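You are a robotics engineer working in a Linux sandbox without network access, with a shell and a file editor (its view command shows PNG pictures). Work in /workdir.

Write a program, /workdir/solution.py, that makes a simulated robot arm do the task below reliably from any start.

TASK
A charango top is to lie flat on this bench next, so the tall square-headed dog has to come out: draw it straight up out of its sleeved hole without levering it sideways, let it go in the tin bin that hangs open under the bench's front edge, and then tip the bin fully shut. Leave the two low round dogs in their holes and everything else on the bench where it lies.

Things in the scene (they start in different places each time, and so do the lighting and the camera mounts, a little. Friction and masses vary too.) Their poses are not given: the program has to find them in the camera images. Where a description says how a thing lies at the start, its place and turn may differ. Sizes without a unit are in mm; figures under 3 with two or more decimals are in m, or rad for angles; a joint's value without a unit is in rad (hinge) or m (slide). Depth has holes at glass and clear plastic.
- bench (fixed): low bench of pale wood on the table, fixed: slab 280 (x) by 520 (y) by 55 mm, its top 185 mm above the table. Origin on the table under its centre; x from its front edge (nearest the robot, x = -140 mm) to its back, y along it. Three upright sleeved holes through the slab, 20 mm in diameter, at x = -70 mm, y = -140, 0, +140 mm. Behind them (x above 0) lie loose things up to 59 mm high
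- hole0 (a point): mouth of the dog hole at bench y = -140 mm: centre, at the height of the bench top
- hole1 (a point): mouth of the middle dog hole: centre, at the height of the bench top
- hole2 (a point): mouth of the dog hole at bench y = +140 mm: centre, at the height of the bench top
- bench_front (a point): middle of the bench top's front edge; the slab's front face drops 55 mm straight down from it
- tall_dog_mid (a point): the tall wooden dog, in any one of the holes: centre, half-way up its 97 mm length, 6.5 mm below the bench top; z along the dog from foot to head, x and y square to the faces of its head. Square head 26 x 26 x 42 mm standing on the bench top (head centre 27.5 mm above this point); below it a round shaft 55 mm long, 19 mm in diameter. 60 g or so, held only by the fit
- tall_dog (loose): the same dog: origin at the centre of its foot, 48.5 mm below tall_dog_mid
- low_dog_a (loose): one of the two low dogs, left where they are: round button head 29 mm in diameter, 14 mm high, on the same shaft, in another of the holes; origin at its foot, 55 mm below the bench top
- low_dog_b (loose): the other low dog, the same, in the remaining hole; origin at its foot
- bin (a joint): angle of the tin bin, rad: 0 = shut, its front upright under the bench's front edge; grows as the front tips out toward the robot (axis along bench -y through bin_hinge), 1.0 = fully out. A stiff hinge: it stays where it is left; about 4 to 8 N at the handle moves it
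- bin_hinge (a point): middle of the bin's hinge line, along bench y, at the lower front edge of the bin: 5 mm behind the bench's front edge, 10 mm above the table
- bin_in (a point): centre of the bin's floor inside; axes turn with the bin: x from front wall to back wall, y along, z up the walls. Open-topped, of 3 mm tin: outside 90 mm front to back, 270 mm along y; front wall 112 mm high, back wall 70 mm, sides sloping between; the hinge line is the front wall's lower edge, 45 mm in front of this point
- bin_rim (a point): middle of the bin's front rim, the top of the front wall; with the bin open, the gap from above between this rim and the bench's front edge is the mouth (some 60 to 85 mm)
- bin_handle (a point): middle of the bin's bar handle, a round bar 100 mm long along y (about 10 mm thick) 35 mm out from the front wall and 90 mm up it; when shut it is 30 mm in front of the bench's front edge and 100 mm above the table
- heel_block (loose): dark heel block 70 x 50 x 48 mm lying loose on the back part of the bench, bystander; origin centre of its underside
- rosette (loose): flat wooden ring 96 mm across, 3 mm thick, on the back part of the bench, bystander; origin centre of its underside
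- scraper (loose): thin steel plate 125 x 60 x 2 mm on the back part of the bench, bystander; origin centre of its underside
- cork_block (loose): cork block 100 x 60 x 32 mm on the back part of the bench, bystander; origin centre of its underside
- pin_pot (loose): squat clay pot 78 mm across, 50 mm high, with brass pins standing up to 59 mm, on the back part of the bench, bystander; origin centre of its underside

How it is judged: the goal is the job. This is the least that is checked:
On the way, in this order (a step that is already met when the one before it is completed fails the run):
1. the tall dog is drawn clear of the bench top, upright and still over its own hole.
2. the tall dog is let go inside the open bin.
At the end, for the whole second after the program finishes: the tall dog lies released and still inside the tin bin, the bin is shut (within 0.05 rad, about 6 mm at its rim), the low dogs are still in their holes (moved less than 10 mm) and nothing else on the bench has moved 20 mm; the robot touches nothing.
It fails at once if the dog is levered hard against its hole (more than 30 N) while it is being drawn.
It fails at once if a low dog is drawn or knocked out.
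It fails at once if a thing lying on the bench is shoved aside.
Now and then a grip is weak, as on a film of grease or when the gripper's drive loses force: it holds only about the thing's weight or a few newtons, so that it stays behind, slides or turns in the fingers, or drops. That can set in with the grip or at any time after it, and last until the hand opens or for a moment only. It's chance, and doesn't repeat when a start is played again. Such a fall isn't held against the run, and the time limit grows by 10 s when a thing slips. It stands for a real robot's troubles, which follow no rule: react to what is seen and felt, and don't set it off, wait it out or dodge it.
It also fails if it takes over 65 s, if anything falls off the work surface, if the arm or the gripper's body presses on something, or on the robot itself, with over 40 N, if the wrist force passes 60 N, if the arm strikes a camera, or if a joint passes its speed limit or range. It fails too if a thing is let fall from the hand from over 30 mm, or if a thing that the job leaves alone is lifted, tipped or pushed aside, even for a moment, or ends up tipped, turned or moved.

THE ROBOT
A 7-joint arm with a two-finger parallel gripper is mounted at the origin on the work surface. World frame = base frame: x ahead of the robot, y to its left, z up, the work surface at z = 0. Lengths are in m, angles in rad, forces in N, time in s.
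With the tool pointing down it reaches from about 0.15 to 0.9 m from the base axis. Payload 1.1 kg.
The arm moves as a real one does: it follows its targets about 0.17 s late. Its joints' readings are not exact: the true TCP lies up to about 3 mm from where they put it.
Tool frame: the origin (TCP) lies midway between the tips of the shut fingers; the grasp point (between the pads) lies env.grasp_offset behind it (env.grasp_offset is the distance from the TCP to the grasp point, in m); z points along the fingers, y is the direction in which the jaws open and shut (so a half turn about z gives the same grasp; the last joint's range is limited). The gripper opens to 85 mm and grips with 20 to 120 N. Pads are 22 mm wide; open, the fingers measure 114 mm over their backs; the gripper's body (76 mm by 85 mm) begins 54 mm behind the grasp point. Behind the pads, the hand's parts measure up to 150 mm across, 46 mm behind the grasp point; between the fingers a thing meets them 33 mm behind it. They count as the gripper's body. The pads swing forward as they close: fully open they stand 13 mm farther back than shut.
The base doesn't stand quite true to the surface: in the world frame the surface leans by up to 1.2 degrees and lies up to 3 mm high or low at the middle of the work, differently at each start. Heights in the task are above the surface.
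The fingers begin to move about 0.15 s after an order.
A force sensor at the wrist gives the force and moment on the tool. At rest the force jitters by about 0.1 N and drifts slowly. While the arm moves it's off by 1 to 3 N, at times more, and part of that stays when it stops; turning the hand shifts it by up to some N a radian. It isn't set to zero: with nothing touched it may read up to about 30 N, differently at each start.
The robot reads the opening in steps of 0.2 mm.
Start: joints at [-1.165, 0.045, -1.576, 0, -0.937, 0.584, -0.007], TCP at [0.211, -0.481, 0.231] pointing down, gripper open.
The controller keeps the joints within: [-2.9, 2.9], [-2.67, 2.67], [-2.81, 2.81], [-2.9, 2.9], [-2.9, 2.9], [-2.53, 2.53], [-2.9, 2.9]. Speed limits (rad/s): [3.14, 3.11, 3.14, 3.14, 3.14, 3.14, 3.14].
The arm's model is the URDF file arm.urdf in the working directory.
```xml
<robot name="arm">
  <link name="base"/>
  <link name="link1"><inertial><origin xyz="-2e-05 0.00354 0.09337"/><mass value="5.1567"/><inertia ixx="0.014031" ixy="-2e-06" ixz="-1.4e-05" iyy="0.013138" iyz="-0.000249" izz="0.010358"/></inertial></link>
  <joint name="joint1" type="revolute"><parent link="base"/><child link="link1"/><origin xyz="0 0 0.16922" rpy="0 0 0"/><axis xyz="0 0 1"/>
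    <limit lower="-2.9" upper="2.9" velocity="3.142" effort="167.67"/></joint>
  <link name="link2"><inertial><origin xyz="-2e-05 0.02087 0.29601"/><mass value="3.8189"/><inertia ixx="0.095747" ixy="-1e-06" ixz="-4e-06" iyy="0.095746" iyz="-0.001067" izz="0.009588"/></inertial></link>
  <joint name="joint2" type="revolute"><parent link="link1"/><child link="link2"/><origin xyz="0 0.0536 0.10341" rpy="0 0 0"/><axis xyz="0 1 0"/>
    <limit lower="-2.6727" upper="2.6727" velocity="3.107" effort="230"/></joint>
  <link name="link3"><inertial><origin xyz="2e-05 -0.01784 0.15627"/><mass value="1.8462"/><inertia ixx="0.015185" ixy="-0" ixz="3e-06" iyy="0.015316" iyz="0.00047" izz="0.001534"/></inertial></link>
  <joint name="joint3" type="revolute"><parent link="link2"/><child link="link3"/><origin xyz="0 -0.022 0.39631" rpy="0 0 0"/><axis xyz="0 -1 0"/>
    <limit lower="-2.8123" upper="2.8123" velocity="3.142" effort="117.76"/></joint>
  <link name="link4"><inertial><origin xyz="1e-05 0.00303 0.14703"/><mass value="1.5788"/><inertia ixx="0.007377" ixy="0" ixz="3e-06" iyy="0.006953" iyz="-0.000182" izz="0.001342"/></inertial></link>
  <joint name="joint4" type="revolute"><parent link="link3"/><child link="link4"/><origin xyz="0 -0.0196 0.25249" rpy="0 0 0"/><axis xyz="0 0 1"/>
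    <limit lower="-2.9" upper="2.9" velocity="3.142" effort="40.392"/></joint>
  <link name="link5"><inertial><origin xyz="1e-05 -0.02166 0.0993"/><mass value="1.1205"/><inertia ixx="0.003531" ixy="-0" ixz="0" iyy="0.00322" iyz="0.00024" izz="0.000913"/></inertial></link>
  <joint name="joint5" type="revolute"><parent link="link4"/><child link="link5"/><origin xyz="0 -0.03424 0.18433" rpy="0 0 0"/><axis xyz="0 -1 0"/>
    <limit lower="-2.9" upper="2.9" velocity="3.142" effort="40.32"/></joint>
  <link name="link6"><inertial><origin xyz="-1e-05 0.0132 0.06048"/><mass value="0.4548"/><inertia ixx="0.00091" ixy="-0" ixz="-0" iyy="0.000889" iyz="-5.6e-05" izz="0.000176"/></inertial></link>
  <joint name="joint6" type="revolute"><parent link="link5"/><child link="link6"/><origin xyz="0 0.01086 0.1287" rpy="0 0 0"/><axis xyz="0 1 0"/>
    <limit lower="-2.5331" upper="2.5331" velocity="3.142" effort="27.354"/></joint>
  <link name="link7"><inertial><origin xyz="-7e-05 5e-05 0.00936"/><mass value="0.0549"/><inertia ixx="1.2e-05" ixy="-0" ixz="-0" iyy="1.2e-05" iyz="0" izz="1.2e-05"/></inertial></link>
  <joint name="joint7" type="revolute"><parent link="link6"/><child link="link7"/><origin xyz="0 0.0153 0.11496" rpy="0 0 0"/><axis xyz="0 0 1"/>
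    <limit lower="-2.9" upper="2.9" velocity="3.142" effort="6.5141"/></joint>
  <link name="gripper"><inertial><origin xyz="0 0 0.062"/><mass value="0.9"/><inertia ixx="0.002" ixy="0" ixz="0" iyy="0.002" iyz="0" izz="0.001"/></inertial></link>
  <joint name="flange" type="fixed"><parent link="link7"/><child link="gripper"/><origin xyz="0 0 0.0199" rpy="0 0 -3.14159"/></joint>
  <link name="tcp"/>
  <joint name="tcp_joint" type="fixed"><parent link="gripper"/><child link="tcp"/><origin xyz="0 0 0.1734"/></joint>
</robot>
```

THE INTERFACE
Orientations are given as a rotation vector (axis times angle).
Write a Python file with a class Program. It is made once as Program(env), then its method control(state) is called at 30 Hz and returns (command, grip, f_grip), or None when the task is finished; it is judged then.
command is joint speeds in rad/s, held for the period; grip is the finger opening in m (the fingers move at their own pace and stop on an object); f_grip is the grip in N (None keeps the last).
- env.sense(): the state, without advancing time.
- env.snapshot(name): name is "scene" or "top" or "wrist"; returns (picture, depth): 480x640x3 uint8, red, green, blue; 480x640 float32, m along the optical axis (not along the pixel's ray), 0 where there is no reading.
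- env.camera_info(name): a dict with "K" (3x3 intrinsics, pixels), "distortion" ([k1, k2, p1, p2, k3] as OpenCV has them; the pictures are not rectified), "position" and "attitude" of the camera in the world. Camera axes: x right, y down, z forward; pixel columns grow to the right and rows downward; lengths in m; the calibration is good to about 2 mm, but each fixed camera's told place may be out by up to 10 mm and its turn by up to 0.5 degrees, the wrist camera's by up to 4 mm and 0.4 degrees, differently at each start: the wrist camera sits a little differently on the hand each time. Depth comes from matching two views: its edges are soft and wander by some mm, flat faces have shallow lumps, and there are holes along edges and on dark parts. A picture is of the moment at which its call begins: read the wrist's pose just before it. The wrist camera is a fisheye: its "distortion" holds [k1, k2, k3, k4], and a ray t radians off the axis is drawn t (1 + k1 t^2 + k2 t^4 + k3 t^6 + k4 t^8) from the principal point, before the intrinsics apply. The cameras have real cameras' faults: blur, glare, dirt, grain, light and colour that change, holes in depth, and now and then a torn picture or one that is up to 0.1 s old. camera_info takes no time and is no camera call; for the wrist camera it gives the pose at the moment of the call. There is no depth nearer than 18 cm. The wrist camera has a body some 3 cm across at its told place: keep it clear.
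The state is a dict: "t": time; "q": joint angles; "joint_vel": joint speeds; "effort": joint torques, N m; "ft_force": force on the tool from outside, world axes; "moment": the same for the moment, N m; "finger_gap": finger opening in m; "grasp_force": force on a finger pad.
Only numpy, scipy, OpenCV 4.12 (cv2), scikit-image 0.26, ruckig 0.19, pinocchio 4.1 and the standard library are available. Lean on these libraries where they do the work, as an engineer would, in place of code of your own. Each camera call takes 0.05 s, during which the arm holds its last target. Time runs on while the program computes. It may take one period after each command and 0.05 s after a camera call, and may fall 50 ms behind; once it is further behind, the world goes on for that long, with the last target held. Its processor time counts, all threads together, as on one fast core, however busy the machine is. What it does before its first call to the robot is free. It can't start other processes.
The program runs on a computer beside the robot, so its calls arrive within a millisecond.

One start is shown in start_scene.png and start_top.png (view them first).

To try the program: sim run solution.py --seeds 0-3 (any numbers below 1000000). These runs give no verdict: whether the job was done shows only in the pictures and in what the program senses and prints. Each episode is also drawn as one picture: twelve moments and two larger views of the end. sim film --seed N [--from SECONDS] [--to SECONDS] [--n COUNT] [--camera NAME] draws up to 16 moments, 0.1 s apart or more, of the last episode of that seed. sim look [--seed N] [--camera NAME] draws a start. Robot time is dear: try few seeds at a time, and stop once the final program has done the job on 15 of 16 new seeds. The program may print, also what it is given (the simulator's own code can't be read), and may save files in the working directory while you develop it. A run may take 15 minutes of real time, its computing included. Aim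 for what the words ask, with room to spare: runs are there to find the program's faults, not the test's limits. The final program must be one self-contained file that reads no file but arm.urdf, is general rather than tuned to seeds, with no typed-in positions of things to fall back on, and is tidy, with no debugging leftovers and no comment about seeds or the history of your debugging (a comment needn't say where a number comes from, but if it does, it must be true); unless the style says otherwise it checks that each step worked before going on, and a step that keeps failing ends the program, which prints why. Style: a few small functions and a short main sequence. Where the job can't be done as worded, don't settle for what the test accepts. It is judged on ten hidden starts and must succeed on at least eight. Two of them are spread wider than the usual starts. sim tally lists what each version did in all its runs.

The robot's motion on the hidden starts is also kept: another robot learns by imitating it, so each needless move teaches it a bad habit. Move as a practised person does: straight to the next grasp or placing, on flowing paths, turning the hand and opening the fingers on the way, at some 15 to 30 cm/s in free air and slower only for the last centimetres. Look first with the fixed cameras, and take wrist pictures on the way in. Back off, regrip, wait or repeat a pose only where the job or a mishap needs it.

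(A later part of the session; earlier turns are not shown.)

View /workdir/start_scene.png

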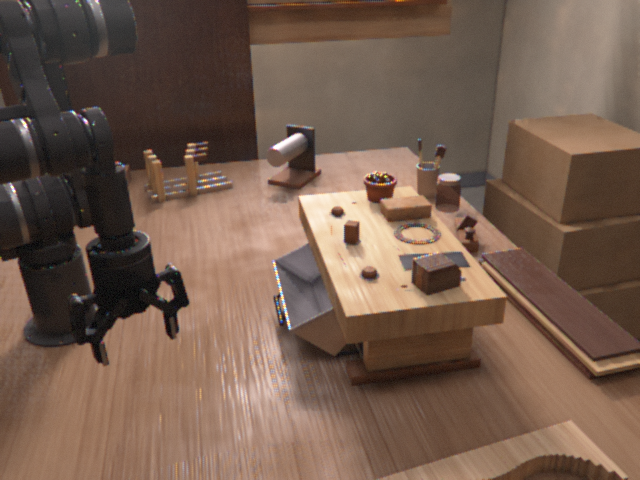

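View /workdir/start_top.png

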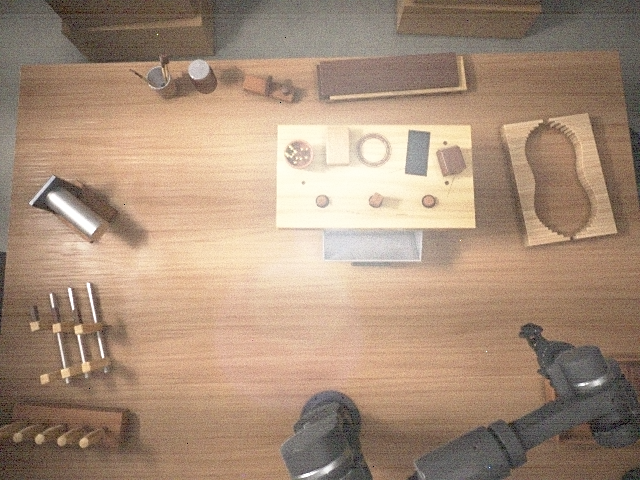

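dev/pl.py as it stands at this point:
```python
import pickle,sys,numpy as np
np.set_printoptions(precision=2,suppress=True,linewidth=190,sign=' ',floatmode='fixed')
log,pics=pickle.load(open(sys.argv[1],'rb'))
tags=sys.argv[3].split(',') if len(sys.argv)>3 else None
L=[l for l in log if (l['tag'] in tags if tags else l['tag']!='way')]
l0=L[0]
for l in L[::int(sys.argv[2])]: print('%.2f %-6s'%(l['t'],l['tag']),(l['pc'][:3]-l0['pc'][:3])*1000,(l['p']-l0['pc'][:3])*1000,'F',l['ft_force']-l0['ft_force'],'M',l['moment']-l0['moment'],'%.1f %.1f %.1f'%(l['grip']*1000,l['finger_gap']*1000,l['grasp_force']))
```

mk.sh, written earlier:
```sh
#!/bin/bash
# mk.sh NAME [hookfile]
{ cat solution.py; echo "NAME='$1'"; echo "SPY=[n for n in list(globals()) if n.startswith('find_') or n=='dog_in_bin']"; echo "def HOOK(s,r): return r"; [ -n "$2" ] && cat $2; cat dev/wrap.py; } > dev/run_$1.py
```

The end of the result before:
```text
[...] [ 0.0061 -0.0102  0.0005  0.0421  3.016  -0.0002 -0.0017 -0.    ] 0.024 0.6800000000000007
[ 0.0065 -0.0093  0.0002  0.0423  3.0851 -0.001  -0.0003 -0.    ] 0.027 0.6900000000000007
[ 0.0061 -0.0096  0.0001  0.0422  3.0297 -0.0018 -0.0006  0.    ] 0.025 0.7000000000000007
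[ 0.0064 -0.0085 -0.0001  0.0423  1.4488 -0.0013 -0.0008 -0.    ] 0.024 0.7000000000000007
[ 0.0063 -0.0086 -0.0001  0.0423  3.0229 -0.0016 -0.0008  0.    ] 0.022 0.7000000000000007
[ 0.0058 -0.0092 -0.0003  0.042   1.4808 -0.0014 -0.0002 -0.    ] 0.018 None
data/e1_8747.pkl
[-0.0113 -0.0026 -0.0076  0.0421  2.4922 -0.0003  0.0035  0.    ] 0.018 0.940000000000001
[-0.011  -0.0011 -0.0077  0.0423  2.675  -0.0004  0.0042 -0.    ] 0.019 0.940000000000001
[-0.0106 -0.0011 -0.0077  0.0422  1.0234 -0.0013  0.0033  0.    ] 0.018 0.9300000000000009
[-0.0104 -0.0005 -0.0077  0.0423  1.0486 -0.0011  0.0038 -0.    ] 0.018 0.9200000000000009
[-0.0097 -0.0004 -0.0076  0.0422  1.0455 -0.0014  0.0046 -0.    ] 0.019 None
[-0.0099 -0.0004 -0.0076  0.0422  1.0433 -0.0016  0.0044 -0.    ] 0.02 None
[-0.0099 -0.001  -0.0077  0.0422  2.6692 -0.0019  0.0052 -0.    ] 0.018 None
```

```bash
cd /workdir; dev/mk.sh a; sim run dev/run_a.py --seeds 0-1
```

```text
seed 0: ran (13.93 s, 0.25 s of it while the program computed)
  peaks (forces smoothed over 0.04 s; joint_speed as a share of its limit): {'wrist_N': 50.05, 'joint_speed': 0.42}
  printed:
      find_bench (array([0.7045, 0.0629, 0.0022]), array([ 0.0128,  0.0027, -0.146 ]))
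      find_bin_angle 0.8600000000000009
      find_tall_hole [-0.07  -0.14   0.185]
      find_head [-0.0091 -0.0015  0.0019  0.0425  0.3339  0.0081 -0.0033 -0.    ]
      find_head [-0.0092 -0.0013  0.0014  0.0425  0.2914  0.009  -0.0027  0.    ]
      find_head [-0.009  -0.0011  0.001   0.0426  0.3044  0.0081 -0.0005  0.    ]
      find_foot 0.06889243291894044
      dog_in_bin True
      find_bin_angle 0.040000000000000174
    The dog is in the bin and the bin is shut.
    data/a_10169.pkl
    sight_head 0.2 (2,2) | grip_head 2.2 (2,2) | draw 4.4 (3,2) | stow_dog 5.6 (2,2) | shut_bin 8.9 (47,32) | main 12.6 (0,0)
seed 1: ran (13.99 s, 0.24 s of it while the program computed)
  peaks (forces smoothed over 0.04 s; joint_speed as a share of its limit): {'wrist_N': 35.03, 'joint_speed': 0.66}
  printed:
      find_bench (array([ 0.6441,  0.0424, -0.0009]), array([0.007 , 0.0195, 0.1359]))
      find_bin_angle 0.7600000000000008
      find_tall_hole [-0.07   0.     0.185]
      find_head [ 0.0057 -0.0116  0.0009  0.0422  1.4212 -0.0007 -0.0021  0.    ]
      find_head [ 0.0054 -0.011   0.0005  0.0421  1.5068 -0.0017 -0.0001 -0.    ]
      find_head [ 0.0056 -0.011   0.0003  0.0423  1.4374 -0.0019  0.0002 -0.    ]
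      find_foot 0.07242996647591893
      dog_in_bin True
      find_bin_angle 0.040000000000000174
    The dog is in the bin and the bin is shut.
    data/a_2556.pkl
    sight_head 0.1 (3,2) | grip_head 2.4 (3,3) | draw 4.6 (5,3) | stow_dog 5.8 (2,2) | shut_bin 9.0 (30,25) | main 12.6 (1,0)
seed 0 drawn, picture: /workdir/pics/film_14_0.png
seed 1 drawn, picture: /workdir/pics/film_14_1.png
2 run
```

View /workdir/pics/film_14_0.png

```bash
cd /workdir; cat > dev/pl.py <<'E'
import pickle,sys,numpy as np
np.set_printoptions(precision=1,suppress=True,linewidth=190,sign=' ',floatmode='fixed')
log,pics=pickle.load(open(sys.argv[1],'rb'))
tags=sys.argv[3].split(',') if len(sys.argv)>3 else None
Bi=np.linalg.inv(log[-1]['bench']); f=lambda p:(Bi[:3,:3]@p+Bi[:3,3])*1000
for k in range(1,len(log),int(sys.argv[2])):
    l=log[k]
    if tags and l['tag'] not in tags: continue
    v=np.linalg.norm(l['p']-log[k-1]['p'])/(l['t']-log[k-1]['t'])
    print('%.2f %-5s'%(l['t'],l['tag'][:5]),f(l['pc'][:3]),f(l['p']),'v%3.0f'%(v*1000),'F',Bi[:3,:3]@l['F'],'%.1f %.1f %.1f'%(l['grip']*1000,l['finger_gap']*1000,l['grasp_force']),np.round(l['q'][[1,2,3,4,5]],1))
E
python dev/pl.py data/a_10169.pkl 3; python dev/pl.py data/a_2556.pkl 2 shut_bin; sim film --seed 0 --from 7 --to 12.8 --n 16
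```

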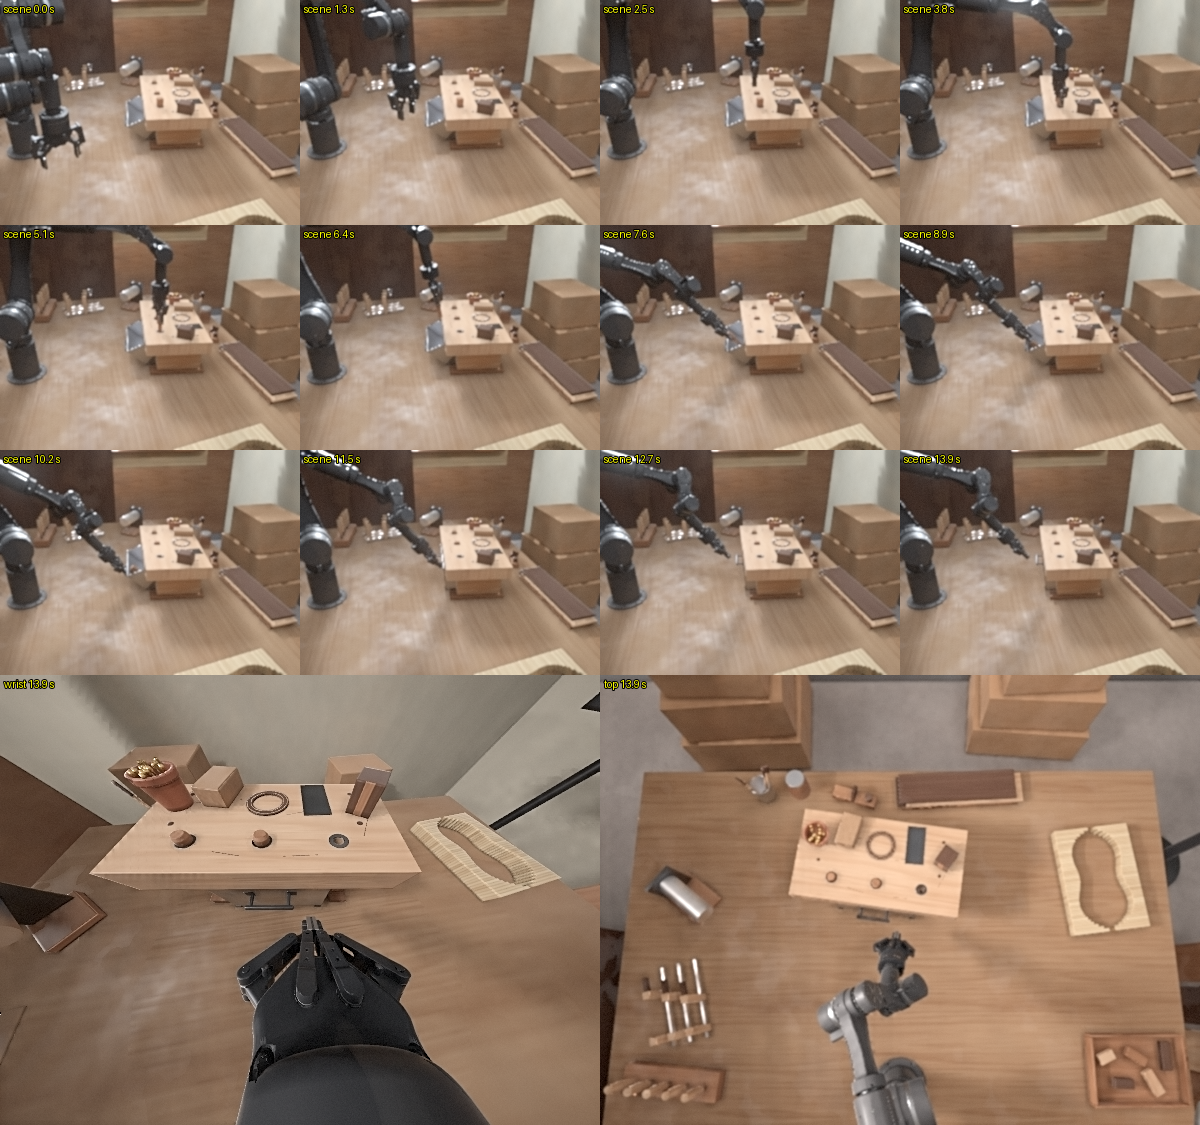

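```text
0.33 sight [-401.0 -604.5  235.9] [-401.4 -605.1  235.4] v  0 F [ 0.0  0.0 -0.0] 50.0 85.4 0.0 [ 0.0 -1.6  0.0 -0.9  0.6]
0.43 sight [-395.3 -596.8  241.8] [-401.4 -605.1  235.4] v  1 F [ 0.0 -0.1  0.1] 50.0 85.4 0.0 [ 0.0 -1.6  0.0 -0.9  0.6]
0.53 sight [-381.6 -578.1  250.5] [-400.6 -603.5  235.7] v 45 F [-0.7 -0.7 -1.3] 50.0 75.5 0.0 [ 0.0 -1.6  0.0 -0.9  0.6]
0.63 sight [-364.1 -554.1  259.1] [-393.8 -593.0  240.7] v181 F [-1.4 -0.2 -1.0] 50.0 61.4 0.0 [ 0.0 -1.6  0.0 -0.9  0.6]
0.73 sight [-346.6 -530.0  267.8] [-379.2 -575.6  250.4] v272 F [-1.2 -1.3 -0.1] 50.0 50.1 0.0 [ 0.0 -1.6  0.0 -1.0  0.6]
0.83 sight [-329.1 -505.9  276.4] [-361.7 -553.8  260.5] v305 F [-1.4 -1.0  0.4] 50.0 50.1 0.0 [-0.0 -1.6  0.0 -1.0  0.6]
0.93 sight [-311.5 -481.7  285.1] [-344.3 -529.7  268.9] v310 F [-0.3 -0.6 -1.0] 50.0 50.1 0.0 [-0.0 -1.6  0.0 -1.0  0.6]
1.03 sight [-294.0 -457.6  293.7] [-327.4 -505.0  276.5] v309 F [-0.1  0.7  0.7] 50.0 50.1 0.0 [-0.0 -1.6  0.0 -1.0  0.6]
1.13 sight [-276.5 -433.5  302.3] [-309.9 -480.8  285.0] v310 F [ 0.2  0.6 -0.3] 50.0 50.1 0.0 [-0.1 -1.6  0.0 -1.0  0.6]
1.23 sight [-259.0 -409.4  310.2] [-292.3 -456.8  293.7] v311 F [-0.3  0.3 -0.2] 50.0 50.1 0.0 [-0.1 -1.6  0.0 -1.0  0.6]
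1.33 sight [-241.4 -385.4  312.2] [-274.7 -432.8  302.2] v310 F [-1.4 -0.1 -0.5] 50.0 50.1 0.0 [-0.1 -1.5  0.0 -1.0  0.7]
1.43 sight [-223.9 -361.4  311.9] [-257.2 -408.6  310.0] v306 F [ 0.3 -1.0  0.1] 50.0 50.1 0.0 [-0.1 -1.5  0.0 -1.0  0.7]
1.53 sight [-206.3 -337.4  311.5] [-241.0 -383.9  313.6] v295 F [-1.4  0.6 -0.2] 50.0 50.1 0.0 [-0.1 -1.5  0.0 -1.0  0.7]
1.63 sight [-188.7 -313.4  311.2] [-223.9 -359.8  314.0] v296 F [-0.2 -0.1  1.1] 50.0 50.1 0.0 [-0.0 -1.5  0.0 -1.0  0.7]
1.73 sight [-171.2 -289.5  310.8] [-206.5 -335.9  313.8] v296 F [ 0.4  0.7 -0.0] 50.0 50.1 0.0 [-0.0 -1.5  0.0 -1.0  0.7]
1.88 sight [-153.5 -265.3  310.4] [-181.8 -302.1  313.2] v239 F [ 0.5  0.3 -0.3] 50.0 50.1 0.0 [ 0.0 -1.5  0.0 -1.0  0.7]
1.98 sight [-135.8 -241.0  310.1] [-169.2 -284.1  312.9] v232 F [-0.8 -1.0  0.0] 50.0 50.1 0.0 [ 0.0 -1.4  0.0 -1.0  0.7]
2.13 sight [-118.1 -216.8  309.7] [-148.1 -255.8  312.6] v203 F [-1.0 -0.3  0.4] 50.0 50.1 0.0 [ 0.1 -1.4  0.0 -0.9  0.7]
2.28 grip_ [-100.9 -193.2  308.9] [-126.9 -227.0  312.5] v254 F [ 0.8  1.7  0.5] 50.0 50.1 0.0 [ 0.1 -1.4  0.0 -0.9  0.8]
2.38 grip_ [ -88.8 -176.6  301.9] [-114.7 -210.0  311.9] v203 F [-1.2 -0.9 -0.5] 50.0 50.1 0.0 [ 0.1 -1.4  0.0 -0.9  0.8]
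2.48 grip_ [ -83.4 -167.4  288.3] [-101.2 -192.6  309.9] v223 F [-0.6 -0.2  0.4] 50.0 50.1 0.0 [ 0.1 -1.3  0.0 -0.9  0.8]
2.58 grip_ [ -77.4 -155.7  273.9] [ -90.8 -178.0  302.2] v182 F [-0.7  0.0 -0.4] 50.0 50.1 0.0 [ 0.2 -1.3  0.0 -0.9  0.8]
2.68 grip_ [ -71.2 -143.7  259.5] [ -83.0 -166.8  292.5] v171 F [-0.6 -0.5 -0.3] 50.0 50.1 0.0 [ 0.2 -1.3  0.0 -0.8  0.8]
2.78 grip_ [ -70.0 -139.9  246.1] [ -77.2 -155.0  279.2] v195 F [ 0.0  0.0  0.0] 40.0 50.1 0.0 [ 0.2 -1.3  0.0 -0.8  0.8]
2.88 grip_ [ -70.1 -139.6  239.5] [ -72.5 -145.4  264.7] v168 F [-0.6 -0.7  1.3] 40.0 50.1 0.0 [ 0.2 -1.4  0.0 -0.8  0.8]
2.98 grip_ [ -70.1 -139.3  235.9] [ -71.3 -141.2  252.7] v108 F [-1.2 -0.8  0.8] 40.0 44.1 0.0 [ 0.2 -1.4  0.0 -0.8  0.8]
3.08 grip_ [ -70.1 -139.4  228.5] [ -70.4 -139.9  245.2] v 67 F [-0.9  0.2  1.4] 40.0 40.0 0.0 [ 0.2 -1.4  0.0 -0.8  0.8]
3.18 grip_ [ -70.1 -139.6  220.5] [ -69.6 -139.8  238.6] v 72 F [-1.2 -0.8  1.2] 40.0 40.0 0.0 [ 0.2 -1.4  0.0 -0.8  0.8]
3.28 grip_ [ -70.0 -139.7  212.5] [ -69.6 -139.8  230.3] v 87 F [-1.0 -0.6  1.2] 40.0 40.0 0.0 [ 0.2 -1.4  0.0 -0.8  0.8]
3.38 grip_ [ -70.0 -139.8  204.5] [ -69.7 -140.0  221.4] v 88 F [-1.3 -0.6  0.9] 40.0 40.0 0.0 [ 0.2 -1.4  0.0 -0.7  0.8]
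3.48 grip_ [ -70.0 -140.0  197.3] [ -69.8 -140.0  212.8] v 83 F [-1.4  0.1  1.1] 40.0 40.0 0.0 [ 0.2 -1.4  0.0 -0.7  0.7]
3.58 grip_ [ -70.0 -140.0  195.5] [ -69.8 -140.1  204.7] v 79 F [ 0.0  0.0  0.0] 39.3 40.0 0.0 [ 0.2 -1.5  0.0 -0.7  0.7]
3.68 grip_ [ -70.0 -140.0  195.5] [ -70.1 -140.1  198.8] v 47 F [ 0.0  0.0  0.0] 37.1 40.0 0.0 [ 0.2 -1.5  0.0 -0.7  0.7]
3.78 grip_ [ -70.0 -140.0  195.5] [ -69.7 -140.0  196.7] v 14 F [ 0.0  0.0  0.0] 34.9 38.7 0.0 [ 0.2 -1.5  0.0 -0.7  0.7]
3.88 grip_ [ -70.0 -140.0  195.5] [ -68.6 -140.0  196.2] v 12 F [ 0.0  0.0  0.0] 32.7 36.6 0.0 [ 0.2 -1.5  0.0 -0.7  0.7]
3.98 grip_ [ -70.0 -140.0  195.5] [ -68.5 -140.0  195.7] v  8 F [ 0.0  0.0  0.0] 30.5 34.5 0.0 [ 0.2 -1.5  0.0 -0.7  0.7]
4.08 grip_ [ -70.0 -140.0  195.5] [ -69.0 -140.0  195.1] v  8 F [ 0.0  0.0  0.0] 28.3 32.1 0.0 [ 0.2 -1.5  0.0 -0.7  0.7]
4.18 grip_ [ -70.0 -140.0  195.5] [ -69.4 -140.0  194.6] v  7 F [ 0.0  0.0  0.0] 26.1 30.0 0.0 [ 0.2 -1.5  0.0 -0.7  0.7]
4.28 grip_ [ -70.0 -140.0  195.5] [ -69.6 -140.0  194.3] v  3 F [ 0.0  0.0  0.0] 23.9 27.8 0.0 [ 0.2 -1.5  0.0 -0.7  0.8]
4.38 grip_ [ -70.0 -140.0  195.5] [ -69.7 -140.0  194.6] v  6 F [-0.2  0.0 -0.8] 21.7 25.7 16.2 [ 0.2 -1.5  0.0 -0.7  0.8]
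4.48 draw  [ -69.9 -141.0  197.2] [ -69.7 -140.0  195.2] v  7 F [-0.2  0.1 -0.8] 0.0 25.3 49.6 [ 0.2 -1.5  0.0 -0.7  0.8]
4.58 draw  [ -69.8 -141.4  204.4] [ -69.8 -140.0  196.0] v 12 F [ 0.1 -0.1 -0.9] 0.0 25.3 49.6 [ 0.2 -1.5  0.0 -0.7  0.8]
4.68 draw  [ -69.7 -141.3  212.4] [ -70.4 -139.9  197.9] v 26 F [ 2.2 -0.0 -1.6] 0.0 25.3 49.7 [ 0.2 -1.5  0.0 -0.7  0.8]
4.78 draw  [ -69.5 -141.2  220.4] [ -70.4 -139.8  203.6] v 76 F [ 2.5 -0.5 -2.0] 0.0 25.3 49.6 [ 0.2 -1.5  0.0 -0.7  0.8]
4.88 draw  [ -69.4 -141.1  228.4] [ -70.2 -139.8  212.5] v 91 F [ 0.2 -0.4 -0.4] 0.0 25.3 49.6 [ 0.2 -1.5  0.0 -0.7  0.8]
4.98 draw  [ -69.4 -140.9  236.4] [ -69.5 -140.0  221.3] v 87 F [-0.0  0.2 -0.4] 0.0 25.3 49.7 [ 0.2 -1.5  0.0 -0.7  0.8]
5.08 draw  [ -69.5 -140.7  244.4] [ -69.5 -140.2  229.5] v 81 F [-0.9  1.8 -1.9] 0.0 25.3 49.7 [ 0.2 -1.4  0.0 -0.7  0.8]
5.18 draw  [ -69.6 -140.4  252.4] [ -69.5 -140.1  237.5] v 80 F [-0.7  0.9 -1.6] 0.0 25.3 49.7 [ 0.2 -1.4  0.0 -0.7  0.8]
5.28 draw  [ -69.6 -140.2  260.4] [ -69.7 -140.2  245.6] v 82 F [ 0.4  0.4 -1.2] 0.0 25.3 49.7 [ 0.2 -1.4  0.0 -0.7  0.9]
5.38 draw  [ -69.7 -140.1  268.4] [ -70.2 -140.3  253.8] v 81 F [-0.4  0.2 -0.8] 0.0 25.3 49.7 [ 0.2 -1.4  0.0 -0.7  0.9]
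5.48 draw  [ -69.7 -140.0  276.4] [ -69.9 -140.2  261.9] v 82 F [-0.2 -0.5 -0.7] 0.0 25.3 49.7 [ 0.2 -1.4  0.0 -0.7  0.9]
5.58 draw  [ -69.8 -139.8  284.4] [ -69.7 -140.1  269.8] v 80 F [-0.5 -0.1 -0.4] 0.0 25.3 49.8 [ 0.2 -1.4  0.0 -0.7  0.9]
5.68 stow_ [ -71.7 -138.4  289.5] [ -69.6 -139.9  277.8] v 79 F [ 0.2  0.2 -0.2] 0.0 25.3 49.8 [ 0.2 -1.4  0.0 -0.7  0.9]
5.78 stow_ [ -83.0 -130.0  287.7] [ -69.5 -139.8  285.1] v 65 F [ 0.5 -0.7 -0.4] 0.0 25.3 49.8 [ 0.2 -1.4  0.0 -0.7  0.9]
5.88 stow_ [-102.7 -116.5  286.2] [ -72.4 -138.5  290.8] v 80 F [ 1.1 -1.6  0.9] 0.0 25.3 49.8 [ 0.2 -1.4  0.0 -0.6  0.9]
5.98 stow_ [-123.5 -102.6  286.0] [ -84.8 -130.3  290.8] v188 F [ 1.4 -0.0 -0.1] 0.0 25.3 49.8 [ 0.1 -1.4  0.0 -0.6  0.9]
6.08 stow_ [-144.2  -88.7  285.7] [-103.6 -117.7  290.4] v235 F [-0.1  0.4 -1.1] 0.0 25.3 49.8 [ 0.0 -1.5  0.0 -0.6  0.9]
6.18 stow_ [-165.0  -74.8  285.4] [-122.7 -102.4  291.2] v250 F [-0.2 -0.2  0.4] 0.0 25.3 49.7 [-0.0 -1.6  0.0 -0.6  0.8]
6.33 stow_ [-184.0  -62.2  284.6] [-153.3  -80.9  291.4] v247 F [-2.0 -0.1  0.1] 0.0 25.3 49.7 [-0.2 -1.7  0.0 -0.7  0.8]
6.43 stow_ [-193.9  -56.3  277.8] [-168.2  -70.7  291.4] v161 F [-0.5 -0.1 -0.9] 0.0 25.3 49.7 [-0.2 -1.8 -0.0 -0.7  0.7]
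6.53 stow_ [-197.7  -54.2  261.1] [-180.4  -61.9  289.0] v143 F [-1.2 -0.5  0.1] 0.0 25.3 49.7 [-0.3 -1.8 -0.0 -0.7  0.7]
6.63 stow_ [-204.5  -51.6  238.2] [-189.2  -56.9  280.1] v152 F [-0.4  0.2  0.1] 0.0 25.3 49.8 [-0.3 -1.9 -0.0 -0.7  0.6]
6.73 stow_ [-212.4  -52.5  214.8] [-195.8  -54.2  262.9] v205 F [-0.0 -0.4  0.2] 0.0 25.3 49.8 [-0.4 -2.0 -0.1 -0.7  0.5]
6.83 stow_ [-220.2  -54.1  191.4] [-203.5  -53.2  240.8] v243 F [ 0.8 -0.3 -0.0] 0.0 25.3 49.8 [-0.5 -2.1 -0.1 -0.6  0.4]
6.93 stow_ [-225.8  -55.3  168.0] [-211.5  -54.3  217.5] v249 F [-0.1  0.4  0.2] 0.0 25.3 49.8 [-0.5 -2.2 -0.2 -0.6  0.3]
7.03 stow_ [-226.2  -55.8  147.1] [-218.6  -56.6  194.1] v246 F [ 0.5 -0.7 -0.3] 0.0 25.3 49.8 [-0.6 -2.3 -0.3 -0.6  0.3]
7.13 stow_ [-222.2  -58.0  134.9] [-222.7  -58.6  171.2] v228 F [-1.1  0.2 -0.4] 0.0 25.3 49.8 [-0.6 -2.4 -0.4 -0.6  0.2]
7.23 stow_ [-214.5  -58.8  126.6] [-223.6  -59.3  152.1] v163 F [-1.0  1.0 -2.5] 0.0 25.3 49.8 [-0.7 -2.5 -0.5 -0.6  0.1]
7.33 stow_ [-207.0  -57.9  114.5] [-218.9  -58.8  141.7] v108 F [-0.1 -0.4 -1.3] 0.0 25.3 49.8 [-0.6 -2.5 -0.5 -0.6  0.1]
7.43 stow_ [-199.5  -57.0  102.2] [-211.1  -57.1  132.8] v127 F [-0.2  0.6 -0.6] 0.0 25.3 49.8 [-0.6 -2.5 -0.6 -0.5  0.0]
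7.53 stow_ [-193.4  -57.2   96.3] [-203.2  -56.5  121.3] v143 F [ 0.6 -0.0 -0.4] 0.0 25.3 49.8 [-0.5 -2.5 -0.6 -0.5  0.0]
7.63 stow_ [-192.0  -57.7   96.5] [-197.3  -56.9  109.0] v131 F [ 0.6 -0.3 -0.8] 0.0 25.3 49.8 [-0.5 -2.5 -0.7 -0.5 -0.0]
7.73 stow_ [-188.6  -57.3   94.2] [-194.9  -57.7  100.3] v 62 F [ 0.1 -0.1 -1.1] 0.0 25.3 49.8 [-0.4 -2.5 -0.7 -0.5 -0.0]
7.83 stow_ [-184.4  -56.7   89.9] [-191.2  -56.5   98.7] v 42 F [ 0.3 -0.4  0.0] 0.0 25.3 49.8 [-0.4 -2.5 -0.7 -0.5 -0.1]
7.93 stow_ [-180.3  -56.2   85.7] [-186.9  -55.8   96.4] v 54 F [ 0.3  0.3  0.2] 0.0 25.3 49.8 [-0.4 -2.5 -0.7 -0.5 -0.1]
8.03 stow_ [-178.6  -56.0   81.8] [-183.0  -55.8   91.8] v 62 F [ 0.5 -0.8 -0.5] 0.0 25.3 49.8 [-0.4 -2.5 -0.8 -0.5 -0.1]
8.13 stow_ [-178.6  -56.0   81.2] [-180.0  -56.3   86.9] v 53 F [ 0.4 -0.8 -0.5] 0.0 25.3 49.8 [-0.4 -2.5 -0.8 -0.5 -0.1]
8.23 stow_ [-178.6  -56.0   81.2] [-178.3  -56.6   83.8] v 29 F [ 0.5 -0.6 -0.0] 45.0 25.3 49.8 [-0.3 -2.5 -0.8 -0.5 -0.1]
8.33 stow_ [-178.6  -56.0   81.2] [-178.0  -57.2   82.6] v  6 F [ 0.3 -1.1  0.6] 45.0 26.8 0.0 [-0.3 -2.5 -0.8 -0.5 -0.1]
8.43 stow_ [-178.6  -56.0   81.2] [-177.6  -56.4   82.8] v  8 F [ 0.1 -0.8  0.9] 45.0 41.1 0.0 [-0.3 -2.5 -0.8 -0.6 -0.1]
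8.53 stow_ [-179.1  -55.6   81.7] [-177.6  -56.0   82.8] v  5 F [ 0.4 -0.4  0.6] 45.0 44.9 0.0 [-0.3 -2.5 -0.9 -0.6 -0.1]
8.63 stow_ [-186.2  -52.7   88.3] [-178.0  -55.8   82.5] v  8 F [ 0.7 -1.0  0.2] 45.0 44.9 0.0 [-0.3 -2.5 -0.9 -0.6 -0.2]
8.73 stow_ [-198.2  -52.8  101.0] [-180.8  -55.8   83.1] v 46 F [ 1.7 -0.5  0.2] 45.0 44.9 0.0 [-0.3 -2.5 -0.9 -0.6 -0.2]
8.83 stow_ [-210.2  -54.4  114.2] [-188.8  -55.2   89.0] v126 F [ 0.6 -0.4 -0.7] 45.0 44.9 0.0 [-0.3 -2.5 -0.8 -0.7 -0.2]
8.93 shut_ [-220.4  -55.8  125.4] [-199.0  -55.2  101.0] v168 F [-0.8 -0.7  0.7] 0.0 44.9 0.0 [-0.4 -2.5 -0.8 -0.7 -0.2]
9.08 shut_ [-227.2  -60.2  128.2] [-212.5  -55.3  118.8] v116 F [-0.2 -0.9  1.4] 0.0 44.9 0.0 [-0.5 -2.5 -0.7 -0.8 -0.2]
9.18 shut_ [-237.5  -69.0  121.0] [-219.6  -57.3  125.0] v 90 F [ 1.0 -1.4  1.1] 0.0 39.2 0.0 [-0.5 -2.5 -0.7 -0.9 -0.2]
9.28 shut_ [-248.6  -78.0  107.7] [-227.7  -61.1  125.3] v102 F [ 1.0 -0.4  1.2] 0.0 24.2 0.0 [-0.5 -2.5 -0.6 -0.9 -0.3]
9.38 shut_ [-254.5  -84.3   94.0] [-236.0  -67.6  120.2] v109 F [ 0.6 -0.7  1.4] 0.0 9.2 0.0 [-0.5 -2.5 -0.6 -0.9 -0.3]
9.48 shut_ [-254.0  -84.9   81.8] [-244.0  -74.5  110.2] v168 F [-0.0 -0.9  1.7] 0.0 0.0 0.0 [-0.5 -2.5 -0.6 -1.0 -0.3]
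9.58 shut_ [-246.2  -86.6   71.8] [-250.7  -81.3   96.3] v157 F [-0.0 -1.2  0.5] 0.0 0.0 0.0 [-0.5 -2.5 -0.6 -1.0 -0.3]
9.68 shut_ [-236.7  -86.9   60.2] [-249.2  -83.5   85.5] v109 F [ 0.3 -0.7  0.9] 0.0 0.0 0.0 [-0.5 -2.5 -0.6 -0.9 -0.4]
9.78 shut_ [-227.5  -85.8   51.2] [-241.9  -84.5   75.2] v136 F [ 0.0  0.0  0.0] 0.0 0.0 0.0 [-0.5 -2.5 -0.7 -0.9 -0.4]
9.88 shut_ [-218.3  -86.0   50.9] [-232.9  -84.2   64.5] v137 F [-0.1 -0.4 -0.5] 0.0 0.0 0.0 [-0.4 -2.5 -0.7 -0.8 -0.4]
9.98 shut_ [-212.3  -85.5   55.5] [-226.6  -85.5   55.0] v110 F [-0.7  0.6 -1.3] 0.0 0.0 0.0 [-0.4 -2.5 -0.8 -0.8 -0.4]
10.08 shut_ [-210.4  -86.3   63.7] [-220.7  -86.4   52.0] v 82 F [-0.1  0.7 -1.3] 0.0 0.0 0.0 [-0.3 -2.5 -0.8 -0.8 -0.4]
10.18 shut_ [-205.4  -85.9   71.3] [-213.7  -85.5   57.8] v 77 F [-0.4  3.2 -6.3] 0.0 -0.0 2.2 [-0.3 -2.5 -0.8 -0.8 -0.4]
10.28 shut_ [-198.1  -85.9   77.1] [-210.5  -85.9   64.2] v 79 F [-0.9  0.2 -5.9] 0.0 0.0 2.0 [-0.3 -2.5 -0.7 -0.9 -0.4]
10.38 shut_ [-190.2  -85.6   83.2] [-204.9  -86.0   71.1] v 91 F [-0.6  0.3 -6.2] 0.0 0.0 2.1 [-0.3 -2.4 -0.7 -0.9 -0.5]
10.48 shut_ [-182.0  -85.7   88.9] [-198.3  -86.0   77.1] v 90 F [-0.6  0.4 -6.2] 0.0 0.0 2.3 [-0.3 -2.4 -0.7 -0.9 -0.5]
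10.58 shut_ [-173.1  -86.0   93.1] [-190.8  -86.0   83.0] v 97 F [-1.5  0.3 -5.3] 0.0 0.0 2.1 [-0.2 -2.4 -0.7 -1.0 -0.5]
10.68 shut_ [-163.8  -86.2   96.9] [-182.4  -86.0   88.3] v 99 F [-1.3  0.6 -4.2] 0.0 0.0 1.9 [-0.2 -2.3 -0.6 -1.0 -0.6]
10.78 shut_ [-156.3  -85.2   98.1] [-173.6  -86.1   92.9] v101 F [-2.7 -0.2 -4.3] 0.0 0.0 1.8 [-0.2 -2.3 -0.6 -1.0 -0.6]
10.88 shut_ [-156.1  -85.7   98.0] [-164.6  -86.0   96.2] v 90 F [-1.8 -0.8 -3.1] 0.0 0.0 1.5 [-0.2 -2.3 -0.6 -1.1 -0.6]
10.98 shut_ [-157.4  -86.6   98.8] [-158.4  -85.8   97.8] v 47 F [-1.1 -1.3 -2.6] 0.0 0.0 1.2 [-0.2 -2.2 -0.6 -1.1 -0.6]
11.08 shut_ [-155.2  -87.1   99.6] [-157.2  -85.8   98.5] v  6 F [-1.7  0.0 -3.1] 0.0 0.0 1.2 [-0.1 -2.2 -0.6 -1.1 -0.6]
11.18 shut_ [-152.7  -87.4  100.3] [-156.7  -86.0   99.4] v 15 F [-2.3  0.8 -3.2] 0.0 0.0 1.2 [-0.1 -2.2 -0.6 -1.1 -0.7]
11.28 shut_ [-150.1  -87.8  101.1] [-154.4  -86.4  100.6] v 28 F [-2.3  0.9 -2.6] 0.0 -0.0 1.2 [-0.1 -2.2 -0.6 -1.1 -0.7]
11.38 shut_ [-147.7  -87.5  101.8] [-151.7  -86.7  101.6] v 30 F [-2.1  1.1 -2.1] 0.0 -0.0 1.2 [-0.1 -2.2 -0.6 -1.1 -0.7]
11.48 shut_ [-145.3  -87.1  102.0] [-149.1  -87.0  102.2] v 25 F [-1.9  1.3 -2.6] 0.0 -0.0 1.1 [-0.1 -2.2 -0.5 -1.1 -0.7]
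11.58 shut_ [-142.8  -86.7  102.0] [-146.8  -87.1  102.6] v 23 F [-1.9  0.9 -2.3] 0.0 0.0 1.1 [-0.1 -2.2 -0.5 -1.2 -0.7]
11.68 shut_ [-140.4  -86.4  102.0] [-144.6  -87.1  102.7] v 23 F [-1.8 -1.2 -0.1] 0.0 0.0 1.0 [-0.1 -2.2 -0.5 -1.2 -0.7]
11.78 shut_ [-138.0  -86.0  102.0] [-142.3  -86.8  102.7] v 24 F [-1.5 -2.2  0.2] 0.0 0.0 1.0 [-0.1 -2.2 -0.5 -1.2 -0.7]
11.88 shut_ [-135.6  -85.7  102.0] [-140.1  -86.3  102.5] v 20 F [-9.6 -2.3  5.2] 0.0 0.0 5.1 [-0.1 -2.2 -0.5 -1.2 -0.7]
11.98 shut_ [-141.8  -85.0  104.0] [-139.7  -86.7  102.2] v  3 F [-45.9  12.5  31.8] 0.0 -0.0 23.3 [-0.1 -2.2 -0.5 -1.2 -0.8]
12.08 shut_ [-152.4  -80.7  112.8] [-140.2  -86.3  102.6] v  8 F [-7.5  0.2  3.3] 0.0 -0.0 4.0 [-0.1 -2.2 -0.5 -1.2 -0.8]
12.18 shut_ [-168.7  -79.4  124.0] [-142.0  -83.9  106.5] v 83 F [ 1.6 -0.0 -0.5] 0.0 0.0 0.0 [-0.1 -2.2 -0.6 -1.2 -0.8]
12.28 shut_ [-184.9  -81.6  135.3] [-152.0  -81.2  116.1] v162 F [ 0.8  0.5 -0.7] 0.0 0.0 0.0 [-0.1 -2.2 -0.6 -1.3 -0.8]
12.38 shut_ [-200.3  -83.6  145.8] [-166.2  -80.7  127.7] v191 F [-0.0  0.6 -0.7] 0.0 0.0 0.0 [-0.2 -2.2 -0.5 -1.3 -0.8]
12.48 shut_ [-208.9  -84.8  149.9] [-181.7  -81.9  139.1] v192 F [-0.5  0.8  0.3] 0.0 0.0 0.0 [-0.2 -2.2 -0.5 -1.4 -0.8]
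12.58 main  [-210.0  -85.0  150.0] [-194.8  -83.3  148.5] v139 F [-0.3  0.4  0.2] 0.0 0.0 0.0 [-0.2 -2.2 -0.5 -1.4 -0.8]
9.11 shut_ [-214.0    0.5  137.0] [-201.1   -0.2  119.5] v168 F [-0.5  0.0  1.0] 0.0 44.9 0.0 [-0.5 -2.3  0.4 -1.0 -0.3]
9.18 shut_ [-217.5    4.4  138.4] [-205.3    0.1  126.8] v117 F [ 0.8  0.3  0.8] 0.0 44.9 0.0 [-0.5 -2.3  0.4 -1.1 -0.3]
9.24 shut_ [-222.3   12.8  135.4] [-209.1    0.9  132.1] v 94 F [ 0.9  0.2  1.0] 0.0 43.7 0.0 [-0.5 -2.3  0.4 -1.1 -0.4]
9.31 shut_ [-227.3   23.6  130.2] [-211.4    2.4  137.4] v 89 F [ 1.0  0.5  0.9] 0.0 34.2 0.0 [-0.5 -2.3  0.4 -1.1 -0.4]
9.38 shut_ [-232.2   34.7  124.7] [-214.0    5.7  139.9] v 86 F [ 0.3 -1.4  1.3] 0.0 24.2 0.0 [-0.5 -2.4  0.4 -1.1 -0.4]
9.44 shut_ [-237.1   45.9  119.3] [-218.7   13.8  137.5] v161 F [ 0.2  0.1  1.6] 0.0 14.1 0.0 [-0.6 -2.4  0.4 -1.1 -0.4]
9.51 shut_ [-242.0   57.0  113.8] [-224.4   23.8  132.4] v194 F [-0.0  0.2  0.3] 0.0 4.3 0.0 [-0.6 -2.4  0.3 -1.2 -0.5]
9.57 shut_ [-246.5   68.1  108.4] [-229.9   34.5  126.8] v200 F [ 0.4  1.4  0.9] 0.0 0.0 0.0 [-0.6 -2.4  0.3 -1.2 -0.5]
9.64 shut_ [-248.4   77.7  103.0] [-234.9   44.9  122.2] v180 F [-0.1  0.2  0.1] 0.0 0.0 0.0 [-0.6 -2.4  0.2 -1.2 -0.6]
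9.71 shut_ [-247.8   83.3   97.6] [-239.3   54.0  117.5] v163 F [ 0.5  0.8  1.1] 0.0 0.0 0.0 [-0.6 -2.4  0.1 -1.2 -0.6]
9.78 shut_ [-245.0   84.5   90.9] [-243.0   61.7  112.6] v143 F [-0.2  0.1  1.1] 0.0 0.0 0.0 [-0.6 -2.4  0.0 -1.3 -0.6]
9.84 shut_ [-239.8   83.5   82.9] [-246.3   68.3  107.4] v132 F [-0.9 -0.2  0.8] 0.0 0.0 0.0 [-0.5 -2.4 -0.1 -1.2 -0.7]
9.91 shut_ [-234.1   83.6   74.8] [-244.5   74.4  102.4] v127 F [-0.3  0.5  0.8] 0.0 0.0 0.0 [-0.5 -2.4 -0.2 -1.2 -0.6]
9.97 shut_ [-228.1   85.2   66.8] [-240.1   79.3   95.6] v146 F [-0.1  0.8  0.4] 0.0 0.0 0.0 [-0.5 -2.5 -0.2 -1.2 -0.6]
10.04 shut_ [-222.4   85.6   60.6] [-235.2   82.4   87.4] v152 F [ 0.0  0.0  0.0] 0.0 0.0 0.0 [-0.5 -2.5 -0.3 -1.1 -0.6]
10.11 shut_ [-216.1   84.9   58.5] [-229.7   84.0   79.0] v150 F [-0.5  0.2 -0.0] 0.0 0.0 0.0 [-0.5 -2.5 -0.3 -1.1 -0.6]
10.18 shut_ [-210.1   85.1   59.8] [-224.3   84.7   71.8] v131 F [-0.5  0.6 -0.4] 0.0 0.0 0.0 [-0.4 -2.5 -0.4 -1.1 -0.6]
10.24 shut_ [-206.5   85.6   62.6] [-220.0   84.6   65.6] v110 F [-0.3 -0.3 -0.1] 0.0 0.0 0.0 [-0.4 -2.5 -0.4 -1.0 -0.6]
10.31 shut_ [-205.2   86.0   67.6] [-217.8   84.1   60.5] v 71 F [-0.4 -0.7 -1.4] 0.0 0.0 0.0 [-0.4 -2.5 -0.4 -1.0 -0.6]
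10.38 shut_ [-203.0   85.8   73.0] [-212.8   85.2   60.9] v 95 F [-0.2  0.2 -1.1] 0.0 0.0 0.0 [-0.4 -2.5 -0.4 -1.0 -0.6]
10.44 shut_ [-198.6   86.1   77.3] [-207.8   85.3   65.2] v 96 F [-0.4 -0.1  0.1] 0.0 0.0 0.0 [-0.4 -2.4 -0.4 -1.0 -0.6]
10.51 shut_ [-193.7   85.8   81.2] [-205.9   84.9   68.7] v 57 F [-1.0 -0.1 -6.5] 0.0 0.0 2.0 [-0.3 -2.4 -0.4 -1.1 -0.6]
10.57 shut_ [-188.3   85.6   84.9] [-203.2   84.9   72.5] v 76 F [-1.3  0.2 -7.2] 0.0 0.0 2.2 [-0.3 -2.4 -0.4 -1.1 -0.7]
10.64 shut_ [-182.7   85.8   88.6] [-199.2   84.9   76.6] v 89 F [-1.8  0.2 -7.0] 0.0 0.0 2.2 [-0.3 -2.4 -0.4 -1.1 -0.7]
10.71 shut_ [-176.7   86.1   91.4] [-194.5   84.8   80.5] v 94 F [-2.1  0.3 -5.8] 0.0 0.0 2.1 [-0.3 -2.4 -0.3 -1.1 -0.7]
10.78 shut_ [-170.8   85.7   94.3] [-189.3   84.8   84.2] v 97 F [-2.7  1.0 -5.9] 0.0 0.0 2.0 [-0.3 -2.3 -0.3 -1.2 -0.7]
10.84 shut_ [-164.6   85.4   96.8] [-183.7   84.9   87.6] v 98 F [-3.0  0.7 -5.2] 0.0 0.0 1.9 [-0.3 -2.3 -0.3 -1.2 -0.7]
10.91 shut_ [-158.5   85.6   98.6] [-177.8   84.9   90.7] v101 F [-2.6  0.6 -4.8] 0.0 0.0 1.8 [-0.2 -2.3 -0.3 -1.2 -0.8]
10.97 shut_ [-154.3   85.0   99.7] [-171.8   84.9   93.5] v102 F [-2.6  0.2 -4.1] 0.0 0.0 1.7 [-0.2 -2.3 -0.3 -1.2 -0.8]
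11.04 shut_ [-153.9   85.3   99.4] [-165.7   84.8   95.9] v 99 F [-3.5  0.1 -3.7] 0.0 0.0 1.6 [-0.2 -2.3 -0.3 -1.2 -0.8]
11.11 shut_ [-155.3   86.0   99.6] [-160.0   84.8   98.0] v 85 F [-2.7  0.0 -3.3] 0.0 0.0 1.4 [-0.2 -2.2 -0.2 -1.2 -0.8]
11.18 shut_ [-155.7   86.5  100.1] [-156.3   84.8   99.3] v 47 F [-2.1 -0.8 -2.6] 0.0 0.0 1.1 [-0.2 -2.2 -0.2 -1.2 -0.8]
11.24 shut_ [-154.2   86.8  100.7] [-155.5   85.0   99.6] v  5 F [-2.4 -1.3 -2.3] 0.0 0.0 0.9 [-0.2 -2.2 -0.2 -1.3 -0.8]
11.31 shut_ [-152.5   87.1  101.2] [-155.6   85.3  100.0] v  8 F [-2.6 -0.7 -2.7] 0.0 0.0 1.1 [-0.2 -2.2 -0.2 -1.3 -0.8]
11.38 shut_ [-150.8   87.4  101.6] [-155.3   85.5  100.5] v 12 F [-2.7 -1.5 -2.7] 0.0 0.0 1.2 [-0.2 -2.2 -0.2 -1.3 -0.8]
11.44 shut_ [-149.1   87.5  101.6] [-153.9   86.0  101.2] v 29 F [-3.1 -2.2 -2.7] 0.0 0.0 1.2 [-0.2 -2.2 -0.3 -1.3 -0.8]
11.51 shut_ [-147.5   87.3  101.7] [-152.0   86.6  102.0] v 33 F [-2.7 -2.2 -2.5] 0.0 0.0 1.2 [-0.2 -2.2 -0.3 -1.3 -0.8]
11.57 shut_ [-145.9   87.0  101.7] [-150.0   87.1  102.5] v 31 F [-2.9 -1.9 -1.9] 0.0 0.0 1.1 [-0.2 -2.2 -0.3 -1.3 -0.9]
11.64 shut_ [-144.3   86.8  101.7] [-148.2   87.4  102.7] v 28 F [-3.0 -2.5 -1.2] 0.0 0.0 1.1 [-0.1 -2.2 -0.3 -1.3 -0.9]
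11.71 shut_ [-142.6   86.6  101.8] [-146.3   87.8  102.9] v 27 F [-3.0 -2.3 -1.2] 0.0 0.0 1.1 [-0.1 -2.2 -0.3 -1.3 -0.9]
11.78 shut_ [-141.0   86.4  101.8] [-144.6   87.7  103.0] v 27 F [-2.8  0.1 -1.8] 0.0 0.0 1.1 [-0.1 -2.2 -0.3 -1.3 -0.9]
11.84 shut_ [-139.4   86.1  101.8] [-142.8   87.8  103.1] v 25 F [-3.0 -0.5 -0.3] 0.0 0.0 1.0 [-0.1 -2.2 -0.3 -1.3 -0.9]
11.91 shut_ [-137.7   85.9  101.9] [-141.2   87.7  103.1] v 26 F [-2.8  1.4 -0.7] 0.0 0.0 1.0 [-0.1 -2.2 -0.2 -1.3 -0.9]
11.97 shut_ [-140.4   87.5  102.9] [-140.3   87.6  102.9] v  8 F [-20.7   6.6  16.7] 0.0 -0.0 9.9 [-0.1 -2.2 -0.2 -1.3 -0.9]
12.04 shut_ [-142.2   86.2  104.5] [-140.2   87.6  102.8] v  1 F [-29.9   8.1  24.6] 0.0 -0.0 14.8 [-0.1 -2.2 -0.2 -1.3 -0.9]
12.11 shut_ [-148.3   83.3  109.7] [-140.4   87.6  103.0] v  6 F [-15.2   6.5   7.8] 0.0 -0.0 7.3 [-0.1 -2.1 -0.2 -1.4 -0.9]
12.18 shut_ [-158.3   80.7  117.1] [-140.7   87.2  103.9] v 23 F [-0.4  0.7 -0.8] 0.0 0.0 0.0 [-0.1 -2.1 -0.2 -1.4 -0.9]
12.24 shut_ [-169.4   79.6  124.5] [-143.7   85.3  106.1] v 82 F [-0.1  0.3 -0.9] 0.0 0.0 0.0 [-0.1 -2.1 -0.2 -1.4 -1.0]
12.31 shut_ [-180.2   80.8  132.0] [-149.5   83.4  111.8] v139 F [ 0.3 -0.1 -1.1] 0.0 0.0 0.0 [-0.1 -2.1 -0.2 -1.4 -1.0]
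12.38 shut_ [-190.9   82.3  139.4] [-156.8   81.9  119.9] v173 F [-0.3 -0.7 -0.7] 0.0 0.0 0.0 [-0.1 -2.2 -0.2 -1.4 -1.0]
12.44 shut_ [-200.9   83.7  146.1] [-166.3   80.9  127.9] v190 F [-0.1 -0.5 -0.3] 0.0 0.0 0.0 [-0.2 -2.2 -0.2 -1.5 -1.0]
12.51 shut_ [-207.5   84.7  149.5] [-176.8   81.6  135.4] v197 F [-1.4  0.4  1.1] 0.0 0.0 0.0 [-0.2 -2.2 -0.2 -1.5 -1.0]
12.57 shut_ [-209.8   85.0  150.0] [-187.0   83.3  142.5] v181 F [-0.7  0.3  0.4] 0.0 0.0 0.0 [-0.3 -2.2 -0.2 -1.5 -1.0]
picture: /workdir/pics/part_0_0.png
```

View /workdir/pics/part_0_0.png

```bash
cd /workdir; sim film --seed 0 --from 7.4 --to 12.6 --n 12 --camera wrist
```

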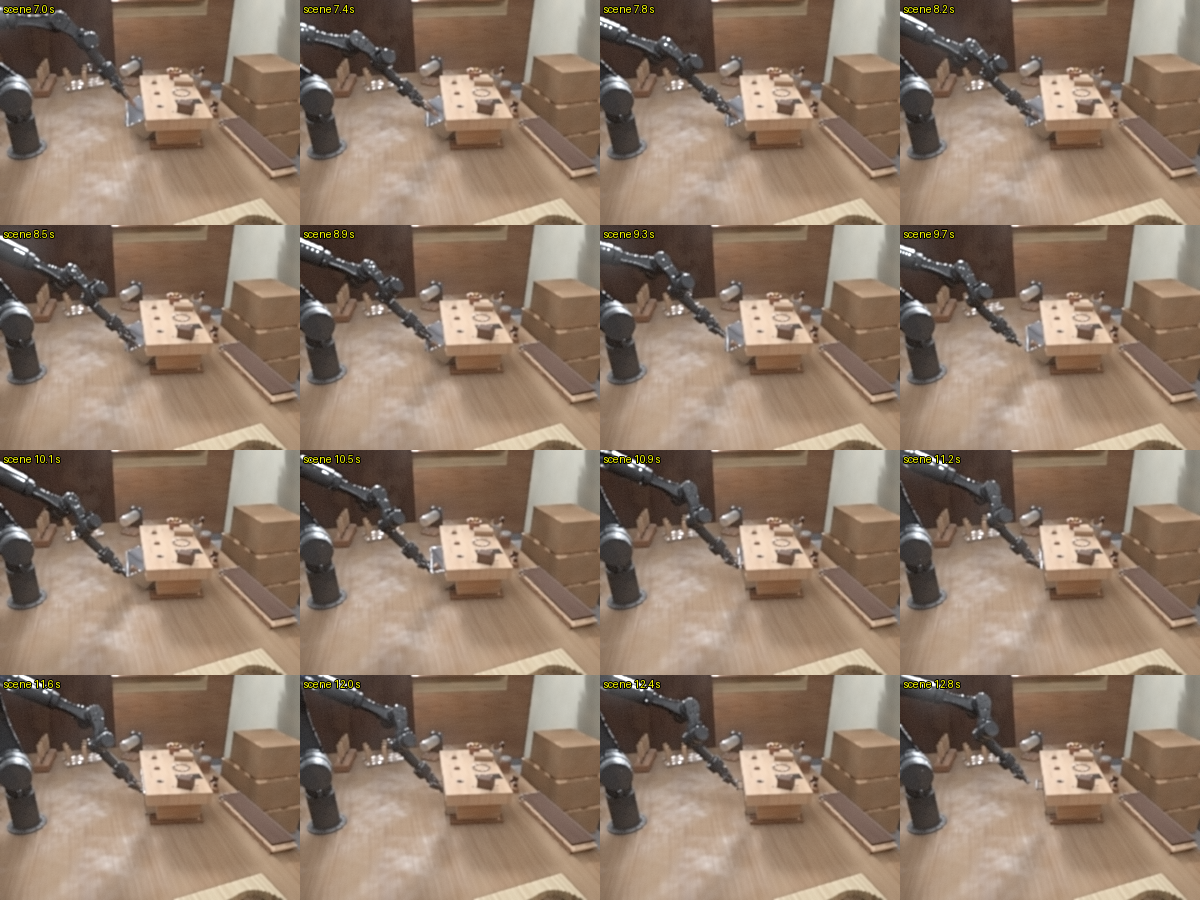

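```text
picture: /workdir/pics/part_1_0.png
```

View /workdir/pics/part_1_0.png

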